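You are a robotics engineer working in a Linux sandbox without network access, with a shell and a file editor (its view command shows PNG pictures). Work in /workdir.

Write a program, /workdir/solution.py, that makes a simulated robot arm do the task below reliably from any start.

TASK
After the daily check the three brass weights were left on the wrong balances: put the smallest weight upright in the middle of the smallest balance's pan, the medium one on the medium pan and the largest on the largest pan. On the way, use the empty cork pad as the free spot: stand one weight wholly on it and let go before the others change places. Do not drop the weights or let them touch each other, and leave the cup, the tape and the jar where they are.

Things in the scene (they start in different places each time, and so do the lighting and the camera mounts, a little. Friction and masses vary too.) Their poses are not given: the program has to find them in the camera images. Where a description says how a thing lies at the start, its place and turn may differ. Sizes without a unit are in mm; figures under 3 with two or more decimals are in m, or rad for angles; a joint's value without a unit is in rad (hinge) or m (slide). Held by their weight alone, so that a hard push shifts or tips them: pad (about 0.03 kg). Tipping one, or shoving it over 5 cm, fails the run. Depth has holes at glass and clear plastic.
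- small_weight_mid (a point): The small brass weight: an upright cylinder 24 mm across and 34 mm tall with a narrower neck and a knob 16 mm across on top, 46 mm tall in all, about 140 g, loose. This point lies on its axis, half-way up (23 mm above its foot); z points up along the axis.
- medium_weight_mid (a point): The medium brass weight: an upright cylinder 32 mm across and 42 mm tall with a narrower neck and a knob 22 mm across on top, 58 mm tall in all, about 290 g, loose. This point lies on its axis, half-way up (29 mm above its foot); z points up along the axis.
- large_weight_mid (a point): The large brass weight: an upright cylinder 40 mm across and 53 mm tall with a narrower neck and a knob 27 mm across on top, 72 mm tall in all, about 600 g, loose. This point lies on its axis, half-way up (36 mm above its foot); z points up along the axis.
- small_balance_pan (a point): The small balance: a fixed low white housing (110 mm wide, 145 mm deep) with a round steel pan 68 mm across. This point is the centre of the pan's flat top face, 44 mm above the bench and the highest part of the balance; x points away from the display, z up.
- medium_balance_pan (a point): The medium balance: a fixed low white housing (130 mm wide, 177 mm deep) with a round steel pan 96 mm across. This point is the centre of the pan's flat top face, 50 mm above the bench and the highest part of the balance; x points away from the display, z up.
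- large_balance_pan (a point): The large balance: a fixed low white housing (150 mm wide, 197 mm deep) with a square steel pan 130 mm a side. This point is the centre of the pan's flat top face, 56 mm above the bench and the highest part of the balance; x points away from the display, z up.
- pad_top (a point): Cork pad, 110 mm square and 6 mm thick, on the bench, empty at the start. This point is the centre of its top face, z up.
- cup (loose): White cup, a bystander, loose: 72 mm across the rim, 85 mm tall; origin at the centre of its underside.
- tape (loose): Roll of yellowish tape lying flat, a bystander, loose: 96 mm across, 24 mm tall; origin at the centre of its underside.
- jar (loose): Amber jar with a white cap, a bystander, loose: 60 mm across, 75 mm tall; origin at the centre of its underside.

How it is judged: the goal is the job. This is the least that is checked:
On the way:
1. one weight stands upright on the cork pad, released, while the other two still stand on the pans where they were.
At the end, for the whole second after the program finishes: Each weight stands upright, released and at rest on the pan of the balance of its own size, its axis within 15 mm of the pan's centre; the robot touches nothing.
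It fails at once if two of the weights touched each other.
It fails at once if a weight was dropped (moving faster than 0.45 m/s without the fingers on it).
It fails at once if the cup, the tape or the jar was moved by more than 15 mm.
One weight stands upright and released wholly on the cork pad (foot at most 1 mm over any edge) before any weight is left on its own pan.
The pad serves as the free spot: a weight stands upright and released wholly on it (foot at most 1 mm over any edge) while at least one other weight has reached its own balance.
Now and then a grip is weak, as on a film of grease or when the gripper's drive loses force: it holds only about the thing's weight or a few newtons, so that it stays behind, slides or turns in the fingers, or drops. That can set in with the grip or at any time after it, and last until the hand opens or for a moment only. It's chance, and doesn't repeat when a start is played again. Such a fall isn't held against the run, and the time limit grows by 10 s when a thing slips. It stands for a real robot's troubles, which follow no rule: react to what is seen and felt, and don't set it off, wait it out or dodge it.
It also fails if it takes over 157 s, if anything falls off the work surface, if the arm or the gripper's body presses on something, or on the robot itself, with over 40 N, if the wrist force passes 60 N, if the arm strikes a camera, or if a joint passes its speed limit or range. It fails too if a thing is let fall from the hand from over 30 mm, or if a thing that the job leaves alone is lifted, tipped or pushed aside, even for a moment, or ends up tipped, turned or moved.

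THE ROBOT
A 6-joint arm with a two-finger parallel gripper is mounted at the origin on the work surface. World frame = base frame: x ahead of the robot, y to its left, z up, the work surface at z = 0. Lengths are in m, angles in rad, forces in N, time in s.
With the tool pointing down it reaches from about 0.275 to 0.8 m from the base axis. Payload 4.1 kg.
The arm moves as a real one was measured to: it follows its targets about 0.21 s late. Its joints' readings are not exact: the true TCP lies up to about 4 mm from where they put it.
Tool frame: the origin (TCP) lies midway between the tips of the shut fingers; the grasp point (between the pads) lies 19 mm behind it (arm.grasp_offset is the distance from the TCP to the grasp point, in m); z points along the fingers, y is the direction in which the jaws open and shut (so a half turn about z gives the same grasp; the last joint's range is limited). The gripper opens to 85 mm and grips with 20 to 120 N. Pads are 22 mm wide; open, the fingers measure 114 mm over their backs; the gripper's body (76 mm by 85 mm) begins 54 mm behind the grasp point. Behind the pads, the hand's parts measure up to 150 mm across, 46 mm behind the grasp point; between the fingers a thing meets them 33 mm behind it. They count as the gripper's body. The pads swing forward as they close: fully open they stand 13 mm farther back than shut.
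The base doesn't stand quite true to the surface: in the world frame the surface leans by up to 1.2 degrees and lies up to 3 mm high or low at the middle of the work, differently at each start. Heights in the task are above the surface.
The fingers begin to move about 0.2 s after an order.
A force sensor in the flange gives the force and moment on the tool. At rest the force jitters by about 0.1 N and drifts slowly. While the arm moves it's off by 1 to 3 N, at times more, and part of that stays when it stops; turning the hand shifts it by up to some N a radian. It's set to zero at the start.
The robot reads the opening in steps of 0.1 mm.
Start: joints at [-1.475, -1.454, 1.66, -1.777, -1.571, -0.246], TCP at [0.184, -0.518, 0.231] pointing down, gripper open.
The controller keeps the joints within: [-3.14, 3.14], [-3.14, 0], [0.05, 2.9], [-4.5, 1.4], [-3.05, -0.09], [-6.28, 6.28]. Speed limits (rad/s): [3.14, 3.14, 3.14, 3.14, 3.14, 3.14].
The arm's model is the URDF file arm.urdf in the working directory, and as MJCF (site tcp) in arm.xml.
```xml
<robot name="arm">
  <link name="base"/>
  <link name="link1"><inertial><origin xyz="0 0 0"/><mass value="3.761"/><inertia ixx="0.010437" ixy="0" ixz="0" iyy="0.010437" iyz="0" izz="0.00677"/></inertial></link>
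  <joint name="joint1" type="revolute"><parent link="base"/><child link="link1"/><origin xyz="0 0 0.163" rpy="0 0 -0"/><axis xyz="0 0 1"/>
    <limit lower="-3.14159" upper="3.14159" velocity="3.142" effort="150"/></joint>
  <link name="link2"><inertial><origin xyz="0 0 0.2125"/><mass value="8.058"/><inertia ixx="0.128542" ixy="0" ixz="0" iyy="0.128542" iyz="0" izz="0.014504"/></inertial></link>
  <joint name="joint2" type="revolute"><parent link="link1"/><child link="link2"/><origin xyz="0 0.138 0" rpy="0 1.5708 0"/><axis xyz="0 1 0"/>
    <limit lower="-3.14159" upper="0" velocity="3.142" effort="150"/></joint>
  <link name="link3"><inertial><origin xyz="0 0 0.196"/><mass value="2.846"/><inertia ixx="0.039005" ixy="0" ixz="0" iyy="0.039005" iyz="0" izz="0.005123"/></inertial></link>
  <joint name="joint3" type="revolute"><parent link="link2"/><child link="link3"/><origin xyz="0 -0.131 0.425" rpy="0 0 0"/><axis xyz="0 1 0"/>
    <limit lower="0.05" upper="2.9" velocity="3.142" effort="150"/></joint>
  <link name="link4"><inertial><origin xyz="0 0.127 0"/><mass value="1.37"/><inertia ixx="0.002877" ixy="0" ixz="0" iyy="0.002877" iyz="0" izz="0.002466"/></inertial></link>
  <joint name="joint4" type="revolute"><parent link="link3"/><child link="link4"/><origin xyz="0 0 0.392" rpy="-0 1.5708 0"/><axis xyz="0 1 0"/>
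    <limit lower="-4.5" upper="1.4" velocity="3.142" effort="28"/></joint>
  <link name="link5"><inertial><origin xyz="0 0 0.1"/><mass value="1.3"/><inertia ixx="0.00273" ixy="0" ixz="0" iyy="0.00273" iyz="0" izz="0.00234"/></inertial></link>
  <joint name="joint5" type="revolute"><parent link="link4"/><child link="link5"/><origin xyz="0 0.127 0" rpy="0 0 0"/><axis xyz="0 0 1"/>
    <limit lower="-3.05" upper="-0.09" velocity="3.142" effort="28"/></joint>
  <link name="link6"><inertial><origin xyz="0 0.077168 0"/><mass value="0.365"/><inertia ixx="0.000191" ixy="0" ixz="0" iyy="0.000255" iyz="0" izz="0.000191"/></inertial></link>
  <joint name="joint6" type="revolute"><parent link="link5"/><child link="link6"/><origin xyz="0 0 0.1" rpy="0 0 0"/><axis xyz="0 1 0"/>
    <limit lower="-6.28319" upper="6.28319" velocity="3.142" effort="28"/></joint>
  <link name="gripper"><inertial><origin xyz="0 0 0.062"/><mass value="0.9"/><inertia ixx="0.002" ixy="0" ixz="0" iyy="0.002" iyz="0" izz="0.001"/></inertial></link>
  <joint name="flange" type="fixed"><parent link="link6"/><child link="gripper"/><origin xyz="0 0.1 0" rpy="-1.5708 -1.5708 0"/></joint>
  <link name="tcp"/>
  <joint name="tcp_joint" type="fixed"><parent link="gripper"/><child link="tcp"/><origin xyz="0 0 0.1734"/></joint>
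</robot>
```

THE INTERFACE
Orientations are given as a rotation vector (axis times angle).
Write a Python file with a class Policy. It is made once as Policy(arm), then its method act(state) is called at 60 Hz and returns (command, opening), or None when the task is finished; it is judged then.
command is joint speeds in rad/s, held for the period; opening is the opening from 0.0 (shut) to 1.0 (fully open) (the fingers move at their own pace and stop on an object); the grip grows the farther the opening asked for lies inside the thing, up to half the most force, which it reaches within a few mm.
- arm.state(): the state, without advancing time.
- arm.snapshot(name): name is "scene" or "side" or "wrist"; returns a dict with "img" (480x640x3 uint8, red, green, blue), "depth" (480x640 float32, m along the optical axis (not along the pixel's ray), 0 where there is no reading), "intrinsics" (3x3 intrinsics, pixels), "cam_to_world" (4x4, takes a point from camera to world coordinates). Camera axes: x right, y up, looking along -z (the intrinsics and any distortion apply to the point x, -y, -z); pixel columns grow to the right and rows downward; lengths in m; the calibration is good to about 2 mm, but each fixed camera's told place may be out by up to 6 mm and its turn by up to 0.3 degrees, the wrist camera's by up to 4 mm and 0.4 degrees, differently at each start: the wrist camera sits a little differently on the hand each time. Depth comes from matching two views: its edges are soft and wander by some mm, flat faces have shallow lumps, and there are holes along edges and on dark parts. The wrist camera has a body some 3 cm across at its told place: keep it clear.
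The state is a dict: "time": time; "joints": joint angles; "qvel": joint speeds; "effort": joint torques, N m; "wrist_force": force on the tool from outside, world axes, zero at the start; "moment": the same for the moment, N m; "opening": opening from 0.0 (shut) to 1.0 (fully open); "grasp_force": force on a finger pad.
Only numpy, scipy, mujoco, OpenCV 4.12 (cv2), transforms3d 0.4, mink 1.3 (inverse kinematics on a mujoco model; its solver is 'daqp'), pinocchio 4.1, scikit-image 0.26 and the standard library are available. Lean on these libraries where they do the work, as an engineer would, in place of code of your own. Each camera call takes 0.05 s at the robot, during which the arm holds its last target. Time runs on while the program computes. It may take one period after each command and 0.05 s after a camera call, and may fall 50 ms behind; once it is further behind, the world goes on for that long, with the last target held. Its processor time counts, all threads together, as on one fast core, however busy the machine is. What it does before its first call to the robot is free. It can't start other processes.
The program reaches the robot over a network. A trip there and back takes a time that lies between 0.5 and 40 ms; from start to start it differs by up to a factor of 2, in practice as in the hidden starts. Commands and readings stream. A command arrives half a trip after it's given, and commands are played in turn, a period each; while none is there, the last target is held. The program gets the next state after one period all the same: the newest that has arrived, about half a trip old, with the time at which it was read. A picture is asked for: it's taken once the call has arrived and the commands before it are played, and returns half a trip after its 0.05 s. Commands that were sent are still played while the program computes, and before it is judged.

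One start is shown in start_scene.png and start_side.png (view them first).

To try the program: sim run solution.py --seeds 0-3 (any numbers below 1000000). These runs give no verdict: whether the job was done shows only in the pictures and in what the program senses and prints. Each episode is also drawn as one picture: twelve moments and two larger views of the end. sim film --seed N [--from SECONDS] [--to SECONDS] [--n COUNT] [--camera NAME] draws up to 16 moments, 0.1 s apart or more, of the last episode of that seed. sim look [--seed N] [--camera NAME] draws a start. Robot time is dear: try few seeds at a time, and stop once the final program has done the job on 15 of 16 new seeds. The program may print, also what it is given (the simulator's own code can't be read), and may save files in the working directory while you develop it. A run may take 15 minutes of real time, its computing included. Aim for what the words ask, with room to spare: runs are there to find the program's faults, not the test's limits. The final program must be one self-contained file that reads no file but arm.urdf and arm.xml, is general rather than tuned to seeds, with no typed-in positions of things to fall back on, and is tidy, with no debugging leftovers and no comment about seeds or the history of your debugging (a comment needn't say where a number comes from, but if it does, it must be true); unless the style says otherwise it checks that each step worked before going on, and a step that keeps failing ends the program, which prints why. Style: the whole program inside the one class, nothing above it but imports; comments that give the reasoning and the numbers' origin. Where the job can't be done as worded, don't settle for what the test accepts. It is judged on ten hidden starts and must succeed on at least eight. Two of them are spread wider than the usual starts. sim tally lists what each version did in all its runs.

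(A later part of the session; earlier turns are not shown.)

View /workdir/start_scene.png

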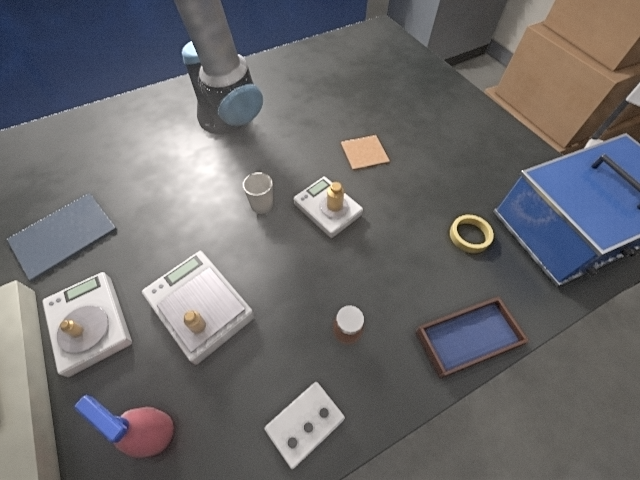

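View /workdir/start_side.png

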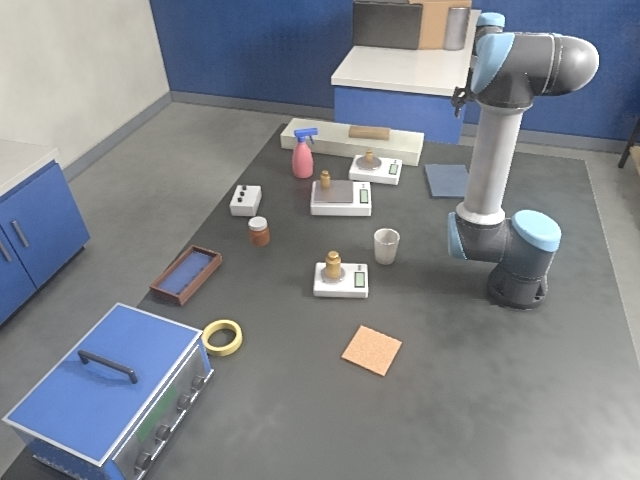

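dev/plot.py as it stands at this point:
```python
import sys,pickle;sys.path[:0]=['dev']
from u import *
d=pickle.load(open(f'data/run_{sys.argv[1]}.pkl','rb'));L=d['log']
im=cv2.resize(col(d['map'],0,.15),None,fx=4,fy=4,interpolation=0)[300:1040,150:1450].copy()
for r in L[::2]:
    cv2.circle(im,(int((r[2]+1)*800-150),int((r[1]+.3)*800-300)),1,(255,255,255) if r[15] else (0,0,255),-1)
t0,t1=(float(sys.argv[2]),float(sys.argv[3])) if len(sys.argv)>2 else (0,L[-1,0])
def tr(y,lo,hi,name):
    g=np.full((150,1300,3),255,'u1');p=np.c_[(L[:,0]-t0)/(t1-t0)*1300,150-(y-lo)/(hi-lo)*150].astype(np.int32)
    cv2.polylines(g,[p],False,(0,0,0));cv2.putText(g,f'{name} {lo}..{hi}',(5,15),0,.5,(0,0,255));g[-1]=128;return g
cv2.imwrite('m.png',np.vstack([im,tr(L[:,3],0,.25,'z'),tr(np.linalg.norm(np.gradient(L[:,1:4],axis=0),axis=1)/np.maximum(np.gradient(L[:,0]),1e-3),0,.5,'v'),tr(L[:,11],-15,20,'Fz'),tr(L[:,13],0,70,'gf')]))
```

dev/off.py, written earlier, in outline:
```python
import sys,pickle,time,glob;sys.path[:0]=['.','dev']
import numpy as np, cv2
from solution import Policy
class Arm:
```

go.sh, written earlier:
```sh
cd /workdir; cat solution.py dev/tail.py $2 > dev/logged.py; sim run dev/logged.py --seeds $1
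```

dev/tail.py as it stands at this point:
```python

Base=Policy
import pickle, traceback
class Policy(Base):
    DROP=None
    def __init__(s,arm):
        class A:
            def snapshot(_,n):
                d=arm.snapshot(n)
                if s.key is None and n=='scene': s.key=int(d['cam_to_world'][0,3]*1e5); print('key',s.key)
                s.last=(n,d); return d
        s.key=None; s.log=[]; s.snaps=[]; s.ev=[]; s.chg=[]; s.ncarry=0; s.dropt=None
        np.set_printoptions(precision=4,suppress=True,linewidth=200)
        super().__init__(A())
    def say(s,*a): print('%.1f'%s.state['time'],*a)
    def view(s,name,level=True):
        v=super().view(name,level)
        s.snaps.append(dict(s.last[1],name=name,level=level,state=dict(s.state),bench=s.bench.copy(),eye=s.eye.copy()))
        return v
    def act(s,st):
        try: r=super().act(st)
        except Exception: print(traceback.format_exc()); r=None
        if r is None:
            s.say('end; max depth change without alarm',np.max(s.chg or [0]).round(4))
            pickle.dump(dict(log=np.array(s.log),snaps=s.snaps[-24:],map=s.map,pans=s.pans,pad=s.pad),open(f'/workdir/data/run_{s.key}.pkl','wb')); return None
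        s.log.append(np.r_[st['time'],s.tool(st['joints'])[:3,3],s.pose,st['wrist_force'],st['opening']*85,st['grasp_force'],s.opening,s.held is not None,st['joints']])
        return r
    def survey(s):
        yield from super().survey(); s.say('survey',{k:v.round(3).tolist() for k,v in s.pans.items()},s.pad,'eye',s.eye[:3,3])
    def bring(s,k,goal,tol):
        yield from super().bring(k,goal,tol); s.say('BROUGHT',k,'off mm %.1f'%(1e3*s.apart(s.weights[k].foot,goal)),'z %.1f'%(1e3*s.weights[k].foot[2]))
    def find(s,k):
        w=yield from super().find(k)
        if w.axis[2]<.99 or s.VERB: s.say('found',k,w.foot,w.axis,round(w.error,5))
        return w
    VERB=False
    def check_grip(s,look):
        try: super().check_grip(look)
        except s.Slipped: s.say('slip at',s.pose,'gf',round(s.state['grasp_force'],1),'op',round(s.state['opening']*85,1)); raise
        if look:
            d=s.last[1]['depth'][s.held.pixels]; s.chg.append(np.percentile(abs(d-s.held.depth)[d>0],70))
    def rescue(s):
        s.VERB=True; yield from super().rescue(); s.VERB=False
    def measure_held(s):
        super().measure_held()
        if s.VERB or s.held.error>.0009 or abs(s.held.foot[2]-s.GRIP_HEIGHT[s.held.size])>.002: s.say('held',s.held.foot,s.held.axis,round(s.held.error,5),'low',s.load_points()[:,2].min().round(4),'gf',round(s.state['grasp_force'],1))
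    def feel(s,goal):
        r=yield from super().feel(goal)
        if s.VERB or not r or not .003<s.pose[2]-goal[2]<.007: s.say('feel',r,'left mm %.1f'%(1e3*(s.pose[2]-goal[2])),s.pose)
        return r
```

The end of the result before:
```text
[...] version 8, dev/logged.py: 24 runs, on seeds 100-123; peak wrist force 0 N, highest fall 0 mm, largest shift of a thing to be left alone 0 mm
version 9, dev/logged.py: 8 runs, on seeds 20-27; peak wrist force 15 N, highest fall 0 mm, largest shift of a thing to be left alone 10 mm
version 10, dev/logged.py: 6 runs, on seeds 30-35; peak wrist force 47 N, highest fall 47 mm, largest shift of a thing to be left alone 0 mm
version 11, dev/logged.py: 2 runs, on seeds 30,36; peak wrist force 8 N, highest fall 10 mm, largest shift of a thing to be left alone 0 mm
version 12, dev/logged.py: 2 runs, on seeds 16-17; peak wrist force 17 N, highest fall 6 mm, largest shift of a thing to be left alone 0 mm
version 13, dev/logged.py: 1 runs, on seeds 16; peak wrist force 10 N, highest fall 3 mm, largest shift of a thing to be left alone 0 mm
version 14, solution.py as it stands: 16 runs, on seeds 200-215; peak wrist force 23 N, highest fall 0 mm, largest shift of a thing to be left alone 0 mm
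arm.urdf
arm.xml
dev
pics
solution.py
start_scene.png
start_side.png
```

```bash
cd /workdir; sim tally; python3 - <<'E'
import cv2,glob,numpy as np
t=[]
for s in range(20,28):
    im=cv2.imread(sorted(glob.glob(f'pics/film_*_{s}.png'))[-1])
    a,b=[cv2.resize(x,(600,450),interpolation=cv2.INTER_CUBIC) for x in(im[:225,:300],im[450:675,900:])]
    g=lambda x:cv2.cvtColor(x,cv2.COLOR_BGR2GRAY)
    r=np.dstack([g(a),g(a),g(b)]).copy();cv2.putText(r,str(s),(5,55),0,.8,(0,255,255),2);t.append(r)
t.append(t[0]*0)
cv2.imwrite('m.png',np.vstack([np.hstack(t[i:i+3]) for i in(0,3,6)]))
E
```

View /workdir/m.png

```text
versions 1-2: 8 runs
version 3, dev/logged.py: 2 runs, on seeds 0-1; peak wrist force 21 N, highest fall 0 mm, largest shift of a thing to be left alone 0 mm
version 4, dev/logged.py: 8 runs, on seeds 2-9; peak wrist force 62 N, highest fall 0 mm, largest shift of a thing to be left alone 0 mm
version 5, dev/logged.py: 4 runs, on seeds 4,9-11; peak wrist force 10 N, highest fall 6 mm, largest shift of a thing to be left alone 0 mm
version 6, dev/logged.py: 4 runs, on seeds 4,10,12-13; peak wrist force 14 N, highest fall 24 mm, largest shift of a thing to be left alone 0 mm
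version 7, dev/logged.py: 4 runs, on seeds 4,13-15; peak wrist force 18 N, highest fall 19 mm, largest shift of a thing to be left alone 0 mm
version 8, dev/logged.py: 24 runs, on seeds 100-123; peak wrist force 0 N, highest fall 0 mm, largest shift of a thing to be left alone 0 mm
version 9, dev/logged.py: 8 runs, on seeds 20-27; peak wrist force 15 N, highest fall 0 mm, largest shift of a thing to be left alone 10 mm
version 10, dev/logged.py: 6 runs, on seeds 30-35; peak wrist force 47 N, highest fall 47 mm, largest shift of a thing to be left alone 0 mm
version 11, dev/logged.py: 2 runs, on seeds 30,36; peak wrist force 8 N, highest fall 10 mm, largest shift of a thing to be left alone 0 mm
version 12, dev/logged.py: 2 runs, on seeds 16-17; peak wrist force 17 N, highest fall 6 mm, largest shift of a thing to be left alone 0 mm
version 13, dev/logged.py: 1 runs, on seeds 16; peak wrist force 10 N, highest fall 3 mm, largest shift of a thing to be left alone 0 mm
version 14, solution.py as it stands: 16 runs, on seeds 200-215; peak wrist force 23 N, highest fall 0 mm, largest shift of a thing to be left alone 0 mm
```

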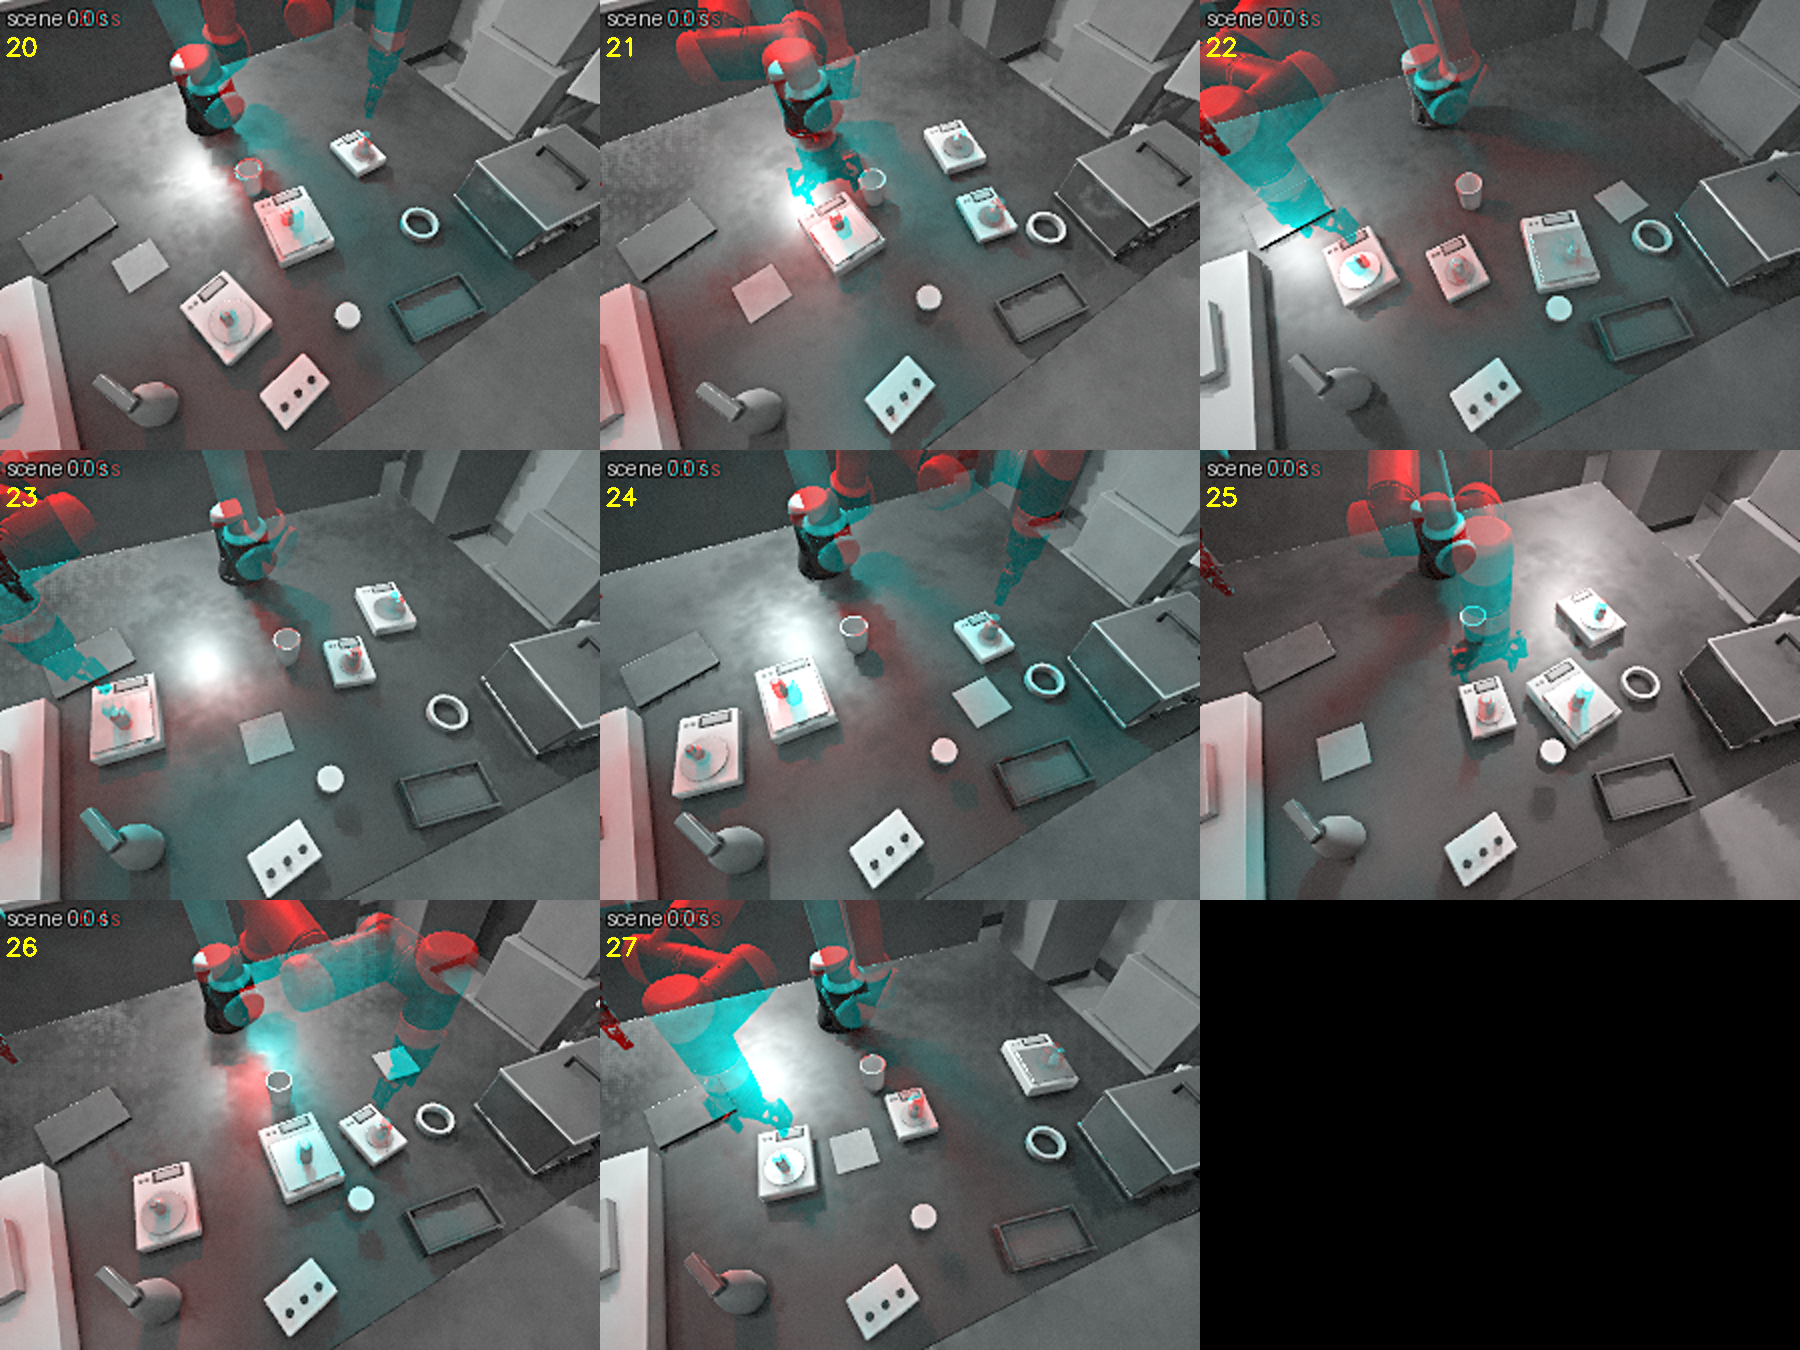

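```bash
cd /workdir; mkdir -p data; sim film --seed 20 --from 56 --to 63 --n 16 --camera scene; sed -i 's/snaps=s.snaps\[-24:\],/snaps=s.snaps[:9]+s.snaps[-14:],/' dev/tail.py;  bash dev/go.sh 20 | grep -v printed; sim tally | tail -1; python3 dev/plot.py 92497; ls -t pics | head -3
```

View /workdir/m.png

```text
picture: /workdir/pics/part_0_20.png
seed 20: ran (79.51 s, 1.91 s of it while the program computed)
  peaks (forces smoothed over 0.04 s; joint_speed as a share of its limit): {'wrist_N': 15.45, 'joint_speed': 0.47}
    key 92497
    10.4 survey {1: [0.681, -0.22, 0.05], 2: [0.548, 0.024, 0.056], 0: [0.422, 0.333, 0.044]} [ 0.4126 -0.3594  0.006 ] eye [ 0.0708  0.0045 -0.1426]
    The small weight stands on the pad, 0.7 mm from the centre.
    25.9 BROUGHT 0 off mm 0.7 z 5.6
    The medium weight stands on its pan, 0.2 mm from the centre.
    40.2 BROUGHT 1 off mm 0.2 z 49.9
    46.4 slip at [0.4202 0.3299 0.0815 0.     0.    ] gf 49.3 op 38.0
    The large weight is not held well (it moved between the fingers); taking it anew.
    46.8 held [ 0.0006 -0.      0.0369] [ 0.0013  0.0004 -1.    ] 0.00055 low 0.044 gf 50.7
    The large weight stands on its pan, 0.9 mm from the centre.
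    60.8 BROUGHT 2 off mm 0.9 z 56.1
    The small weight stands on its pan, 0.2 mm from the centre.
    78.1 BROUGHT 0 off mm 0.2 z 43.9
    Done.
    78.1 end; max depth change without alarm 0.001
seed 20 drawn, picture: /workdir/pics/film_90_20.png
1 run
version 15, dev/logged.py: 1 runs, on seeds 20; peak wrist force 15 N, highest fall 0 mm, largest shift of a thing to be left alone 0 mm
film_90_20.png
part_0_20.png
film_89_215.png
```

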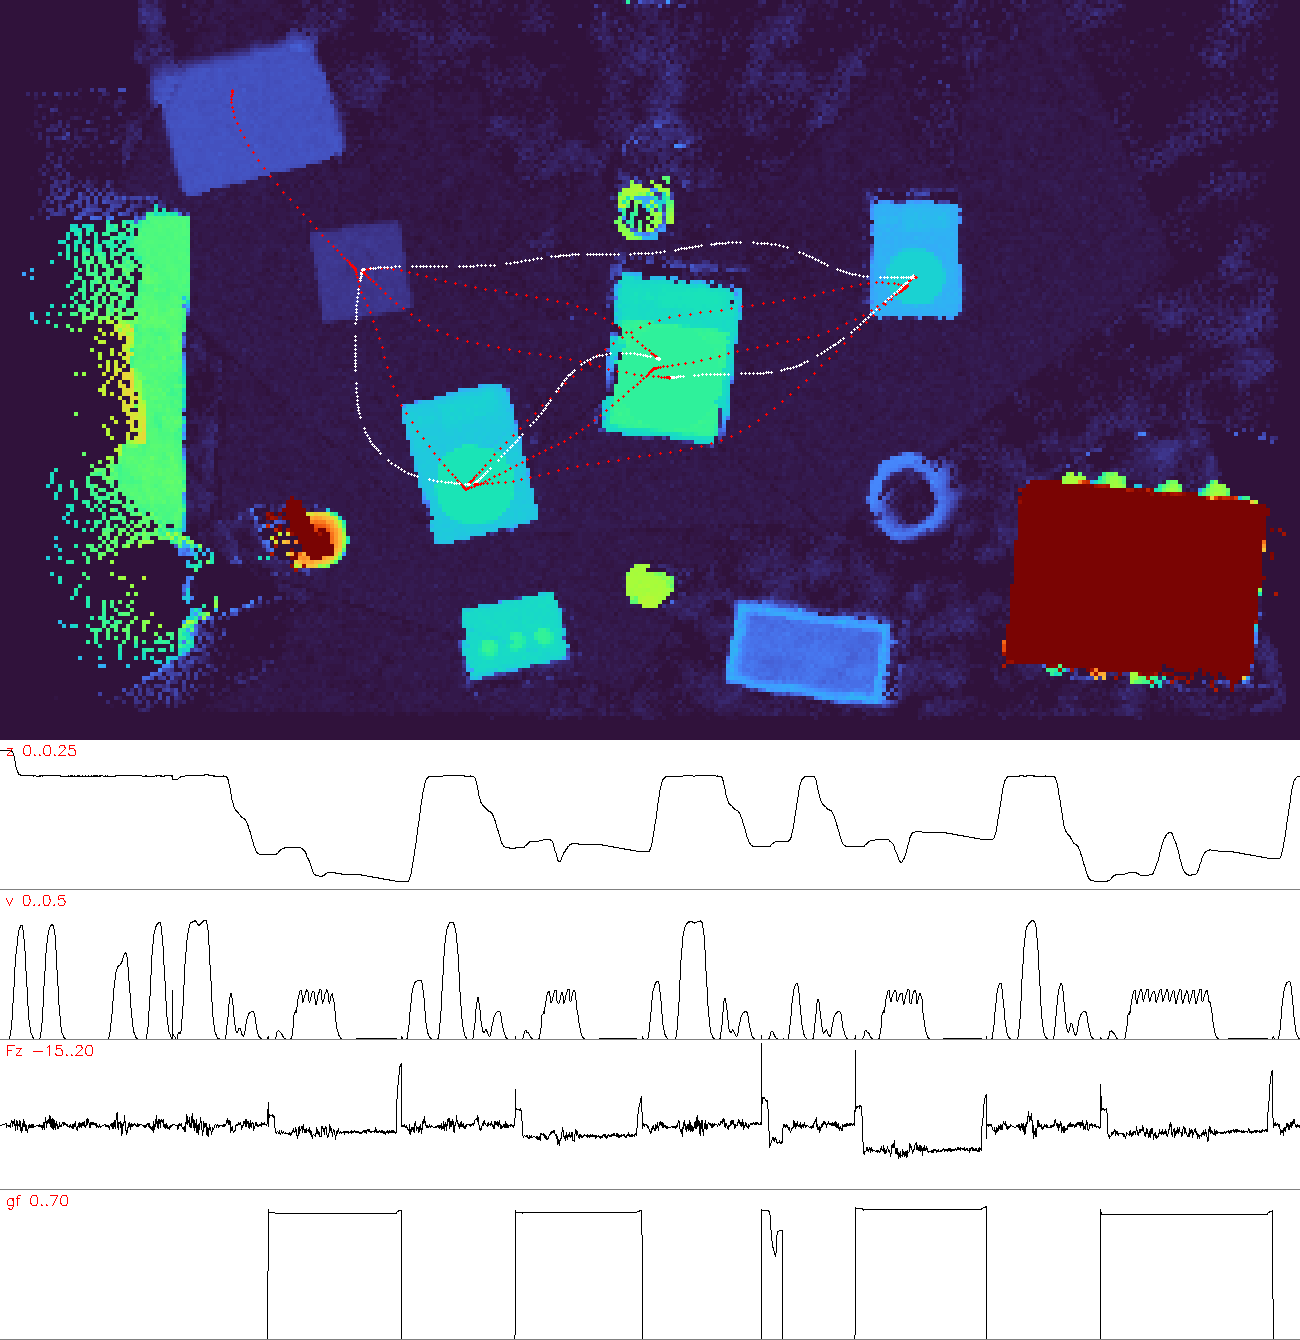

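View /workdir/pics/part_0_20.png

```bash
cd /workdir; python3 - <<'E'
import sys,pickle;sys.path[:0]=['.','dev']
from off import *
d=pickle.load(open('data/run_92497.pkl','rb'));L=d['log'];p=Policy(None)
i,j=p.index(np.array([.335,.0]));print((d['map'][i-12:i+14,j-12:j+12]*1000).astype(int))
for r in L[(L[:,0]>69)&(L[:,0]<73)&(abs(L[:,2])<.13)][::4]: print(r[[0,1,2,3,4,5,6,7]])
E
```

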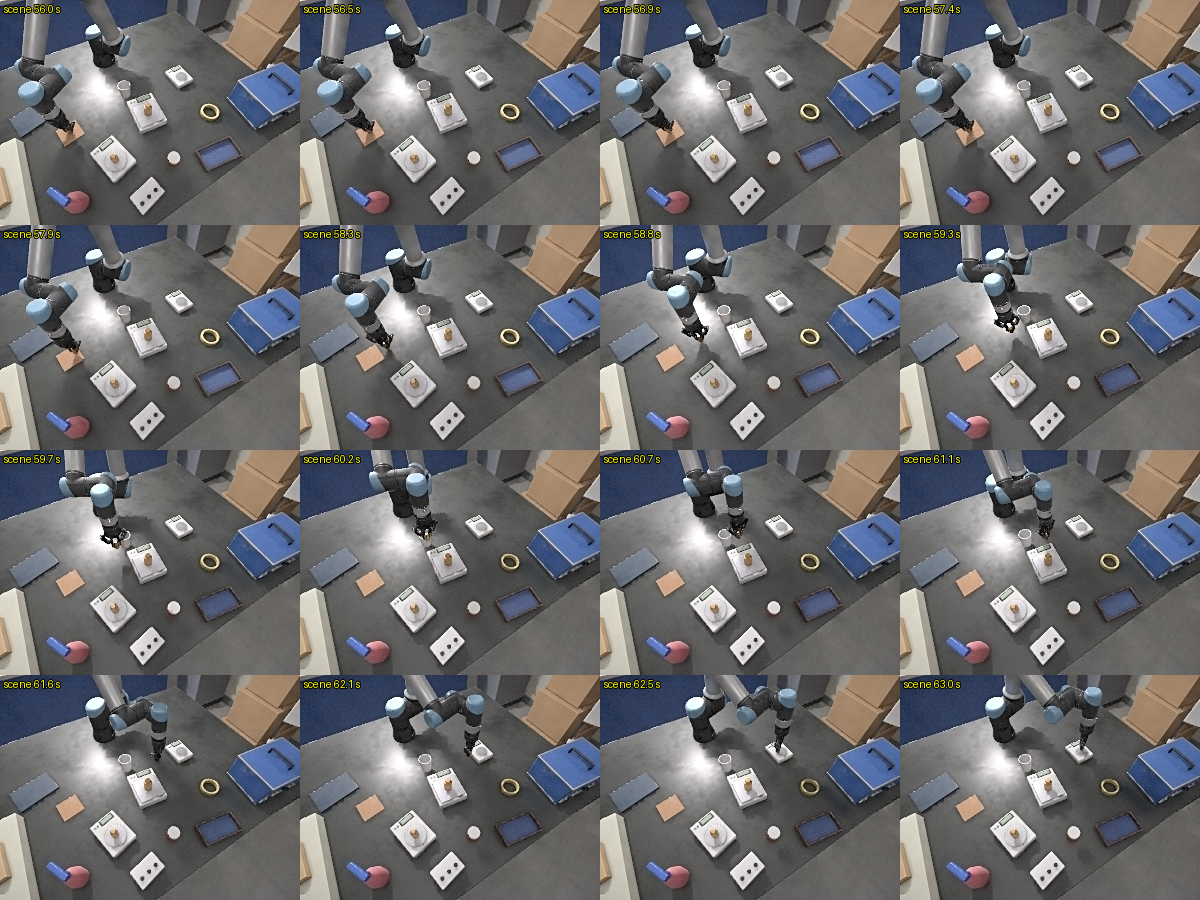

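```text
[[ 0  1  0  0  0  0  2  1  4  1  0  2  2  0  3  4  0  4  3  2 -1  0  1  0]
 [ 4  0 -1  0  0  1  0  0  0  2  1  2  0  4  0  5  4  4  5  1  0  2  1  1]
 [ 1  0 -1  1  4  0  0  2  1  1  0  5  0  6  3  4  1  7  5  3  4  2  3  0]
 [ 0 -2 -1  0  6  3  3  0  0  0  1  4  4  2  2  2  3  2  3  3  2  6  1  1]
 [-1  0  0  2  5  7  7  1 11  1  2  0  3  2  0 63 63  2  0  3  4  1  2  0]
 [ 0  0 -1  0  0  5  7 69  5 11  2  0 73  2  0  1 62  0  2  2  9  8  3  0]
 [ 1  0  0  3  6  8  6 75 75 79  1  1  0 76 73  0  0  2  0  0 10  3  2  2]
 [ 1  0 -1  0  6 76 77 77 77 79 79 77 27 31 74 73 73  1  1  0  0  4  2  0]
 [ 0  0  1  0 62 75 77 77 75 68 72 56 75  6  7 46 71 10  1  1  0  0  0  1]
 [ 0  1  7  4 75 71 50 71 34 32 30 29 34 52 11 51 57 10  1  0  1  1  0  1]
 [ 1  0  0  0 72 52 68  0 69 68 35 33 76 36 43 43 62 62  1  1  1  1  0  0]
 [ 1  0  0  4 80 81 60  0 64  0 39 68 43 71 50  8 63 66  1  1  1  0  0  0]
 [ 1  1  0  1 35 57  0  0 59  0  0 43 71  9 55  7 67 69  0  0  0  1  0  0]
 [ 0  1  1  0  0 55  0 55 57  0  0  0 69 73 74 18 68 72  1  1  0  0  1  1]
 [ 1  1  1  2 65 28  0 55  0  0  0 67  0 72 66 11 70 76  0  1  1  1  1  1]
 [ 1  1  1 66 68  3 52 54  0 61  0  0 68 71 74 15 70 75  1  1  1  1  0  1]
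 [ 1  0  0  1 70 69  4 58  0 61  0 68  0 75 21 28  1  1  1  1  1  1  0  1]
 [ 1  1  0  1 70 70 69 16 11 67  0 73 77 17 31 29  1  0  1  2  0  0  0  1]
 [ 0  0  1  1  1 71 71 69 37 31 24 22 33 35  1  2  2  6  1  1  0  0  0  0]
 [ 1  0  1  1  1  2 72 70 69 65 34 36 37 35  0  1  1  1  1  2  1  1  0  0]
 [ 1  0  1  0  1  1  0  0  1  1  1  1  1  1  1  1  0  0  0  0  0  0  0  0]
 [ 0  0  0  0  1  1  0  0  1  0  1  1  1  0  1  1  0  1  1  1  1  0  0  1]
 [ 1  0  0  2  1  1  1  0  0  1  0  1  1  1  1  2  1  1  1  0  0  0  0  1]
 [ 2  0  2  1  6  5  1  1  3  0  1  0  3  1  1  1  1  1  1  0  0  1  1  1]
 [ 1  1  0  6  7  6 -4  6  0  6  0  6  7  0  1  5  1  4  2  3  0  0  1  1]
 [ 1  1  1  1  5 12 -1  0  0  0 -3 12  9  0 -1 -3  8  4  9  6  1  3  1  1]]
[69.4083  0.3959 -0.1225  0.0349  0.3932 -0.0992  0.0521  0.    ]
[69.475   0.3951 -0.1148  0.04    0.3929 -0.0907  0.0606  0.    ]
[69.5417  0.3943 -0.1081  0.0451  0.3927 -0.0823  0.0691  0.    ]
[69.6083  0.3938 -0.1009  0.0513  0.3926 -0.0735  0.0772  0.    ]
[69.675   0.3935 -0.0934  0.0584  0.3925 -0.064   0.0845  0.    ]
[69.8     0.3933 -0.0779  0.0725  0.3925 -0.0536  0.0902  0.    ]
[69.8667  0.3932 -0.0704  0.0786  0.3925 -0.0421  0.0935  0.    ]
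[69.9333  0.393  -0.0631  0.0835  0.3924 -0.0301  0.0935  0.    ]
[70.      0.393  -0.0546  0.0874  0.3922 -0.0182  0.0946  0.    ]
[70.0667  0.3929 -0.0447  0.0901  0.3919 -0.0065  0.0969  0.    ]
[70.1917  0.3926 -0.0243  0.0937  0.3911  0.0053  0.0977  0.    ]
[70.2583  0.3923 -0.0148  0.0954  0.3899  0.0165  0.0939  0.    ]
[70.325   0.392  -0.0062  0.0962  0.3883  0.0272  0.0889  0.    ]
[70.3917  0.3913  0.0031  0.0953  0.3865  0.0374  0.0827  0.    ]
[70.4583  0.3903  0.0129  0.0927  0.3848  0.0461  0.0747  0.    ]
[70.5917  0.3876  0.0322  0.0831  0.3832  0.0544  0.0662  0.    ]
[70.6583  0.3861  0.0396  0.078   0.3817  0.0627  0.0578  0.    ]
[70.725   0.385   0.046   0.0729  0.3804  0.0711  0.0493  0.    ]
[70.7917  0.3839  0.0529  0.0667  0.3794  0.0796  0.0409  0.    ]
[70.8583  0.3827  0.0603  0.0596  0.3786  0.0888  0.0333  0.    ]
[70.9917  0.3806  0.0764  0.0445  0.3781  0.0991  0.0273  0.    ]
[71.0583  0.3797  0.0834  0.0384  0.3778  0.1106  0.0241  0.    ]
[71.125   0.3791  0.0902  0.0337  0.3777  0.1226  0.0241  0.    ]
[71.1917  0.3786  0.0985  0.0299  0.378   0.1346  0.0241  0.    ]
[71.2583  0.3784  0.1081  0.0274  0.3787  0.1465  0.0244  0.    ]
[71.3917  0.3787  0.1297  0.0252  0.3801  0.1584  0.025   0.    ]
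```

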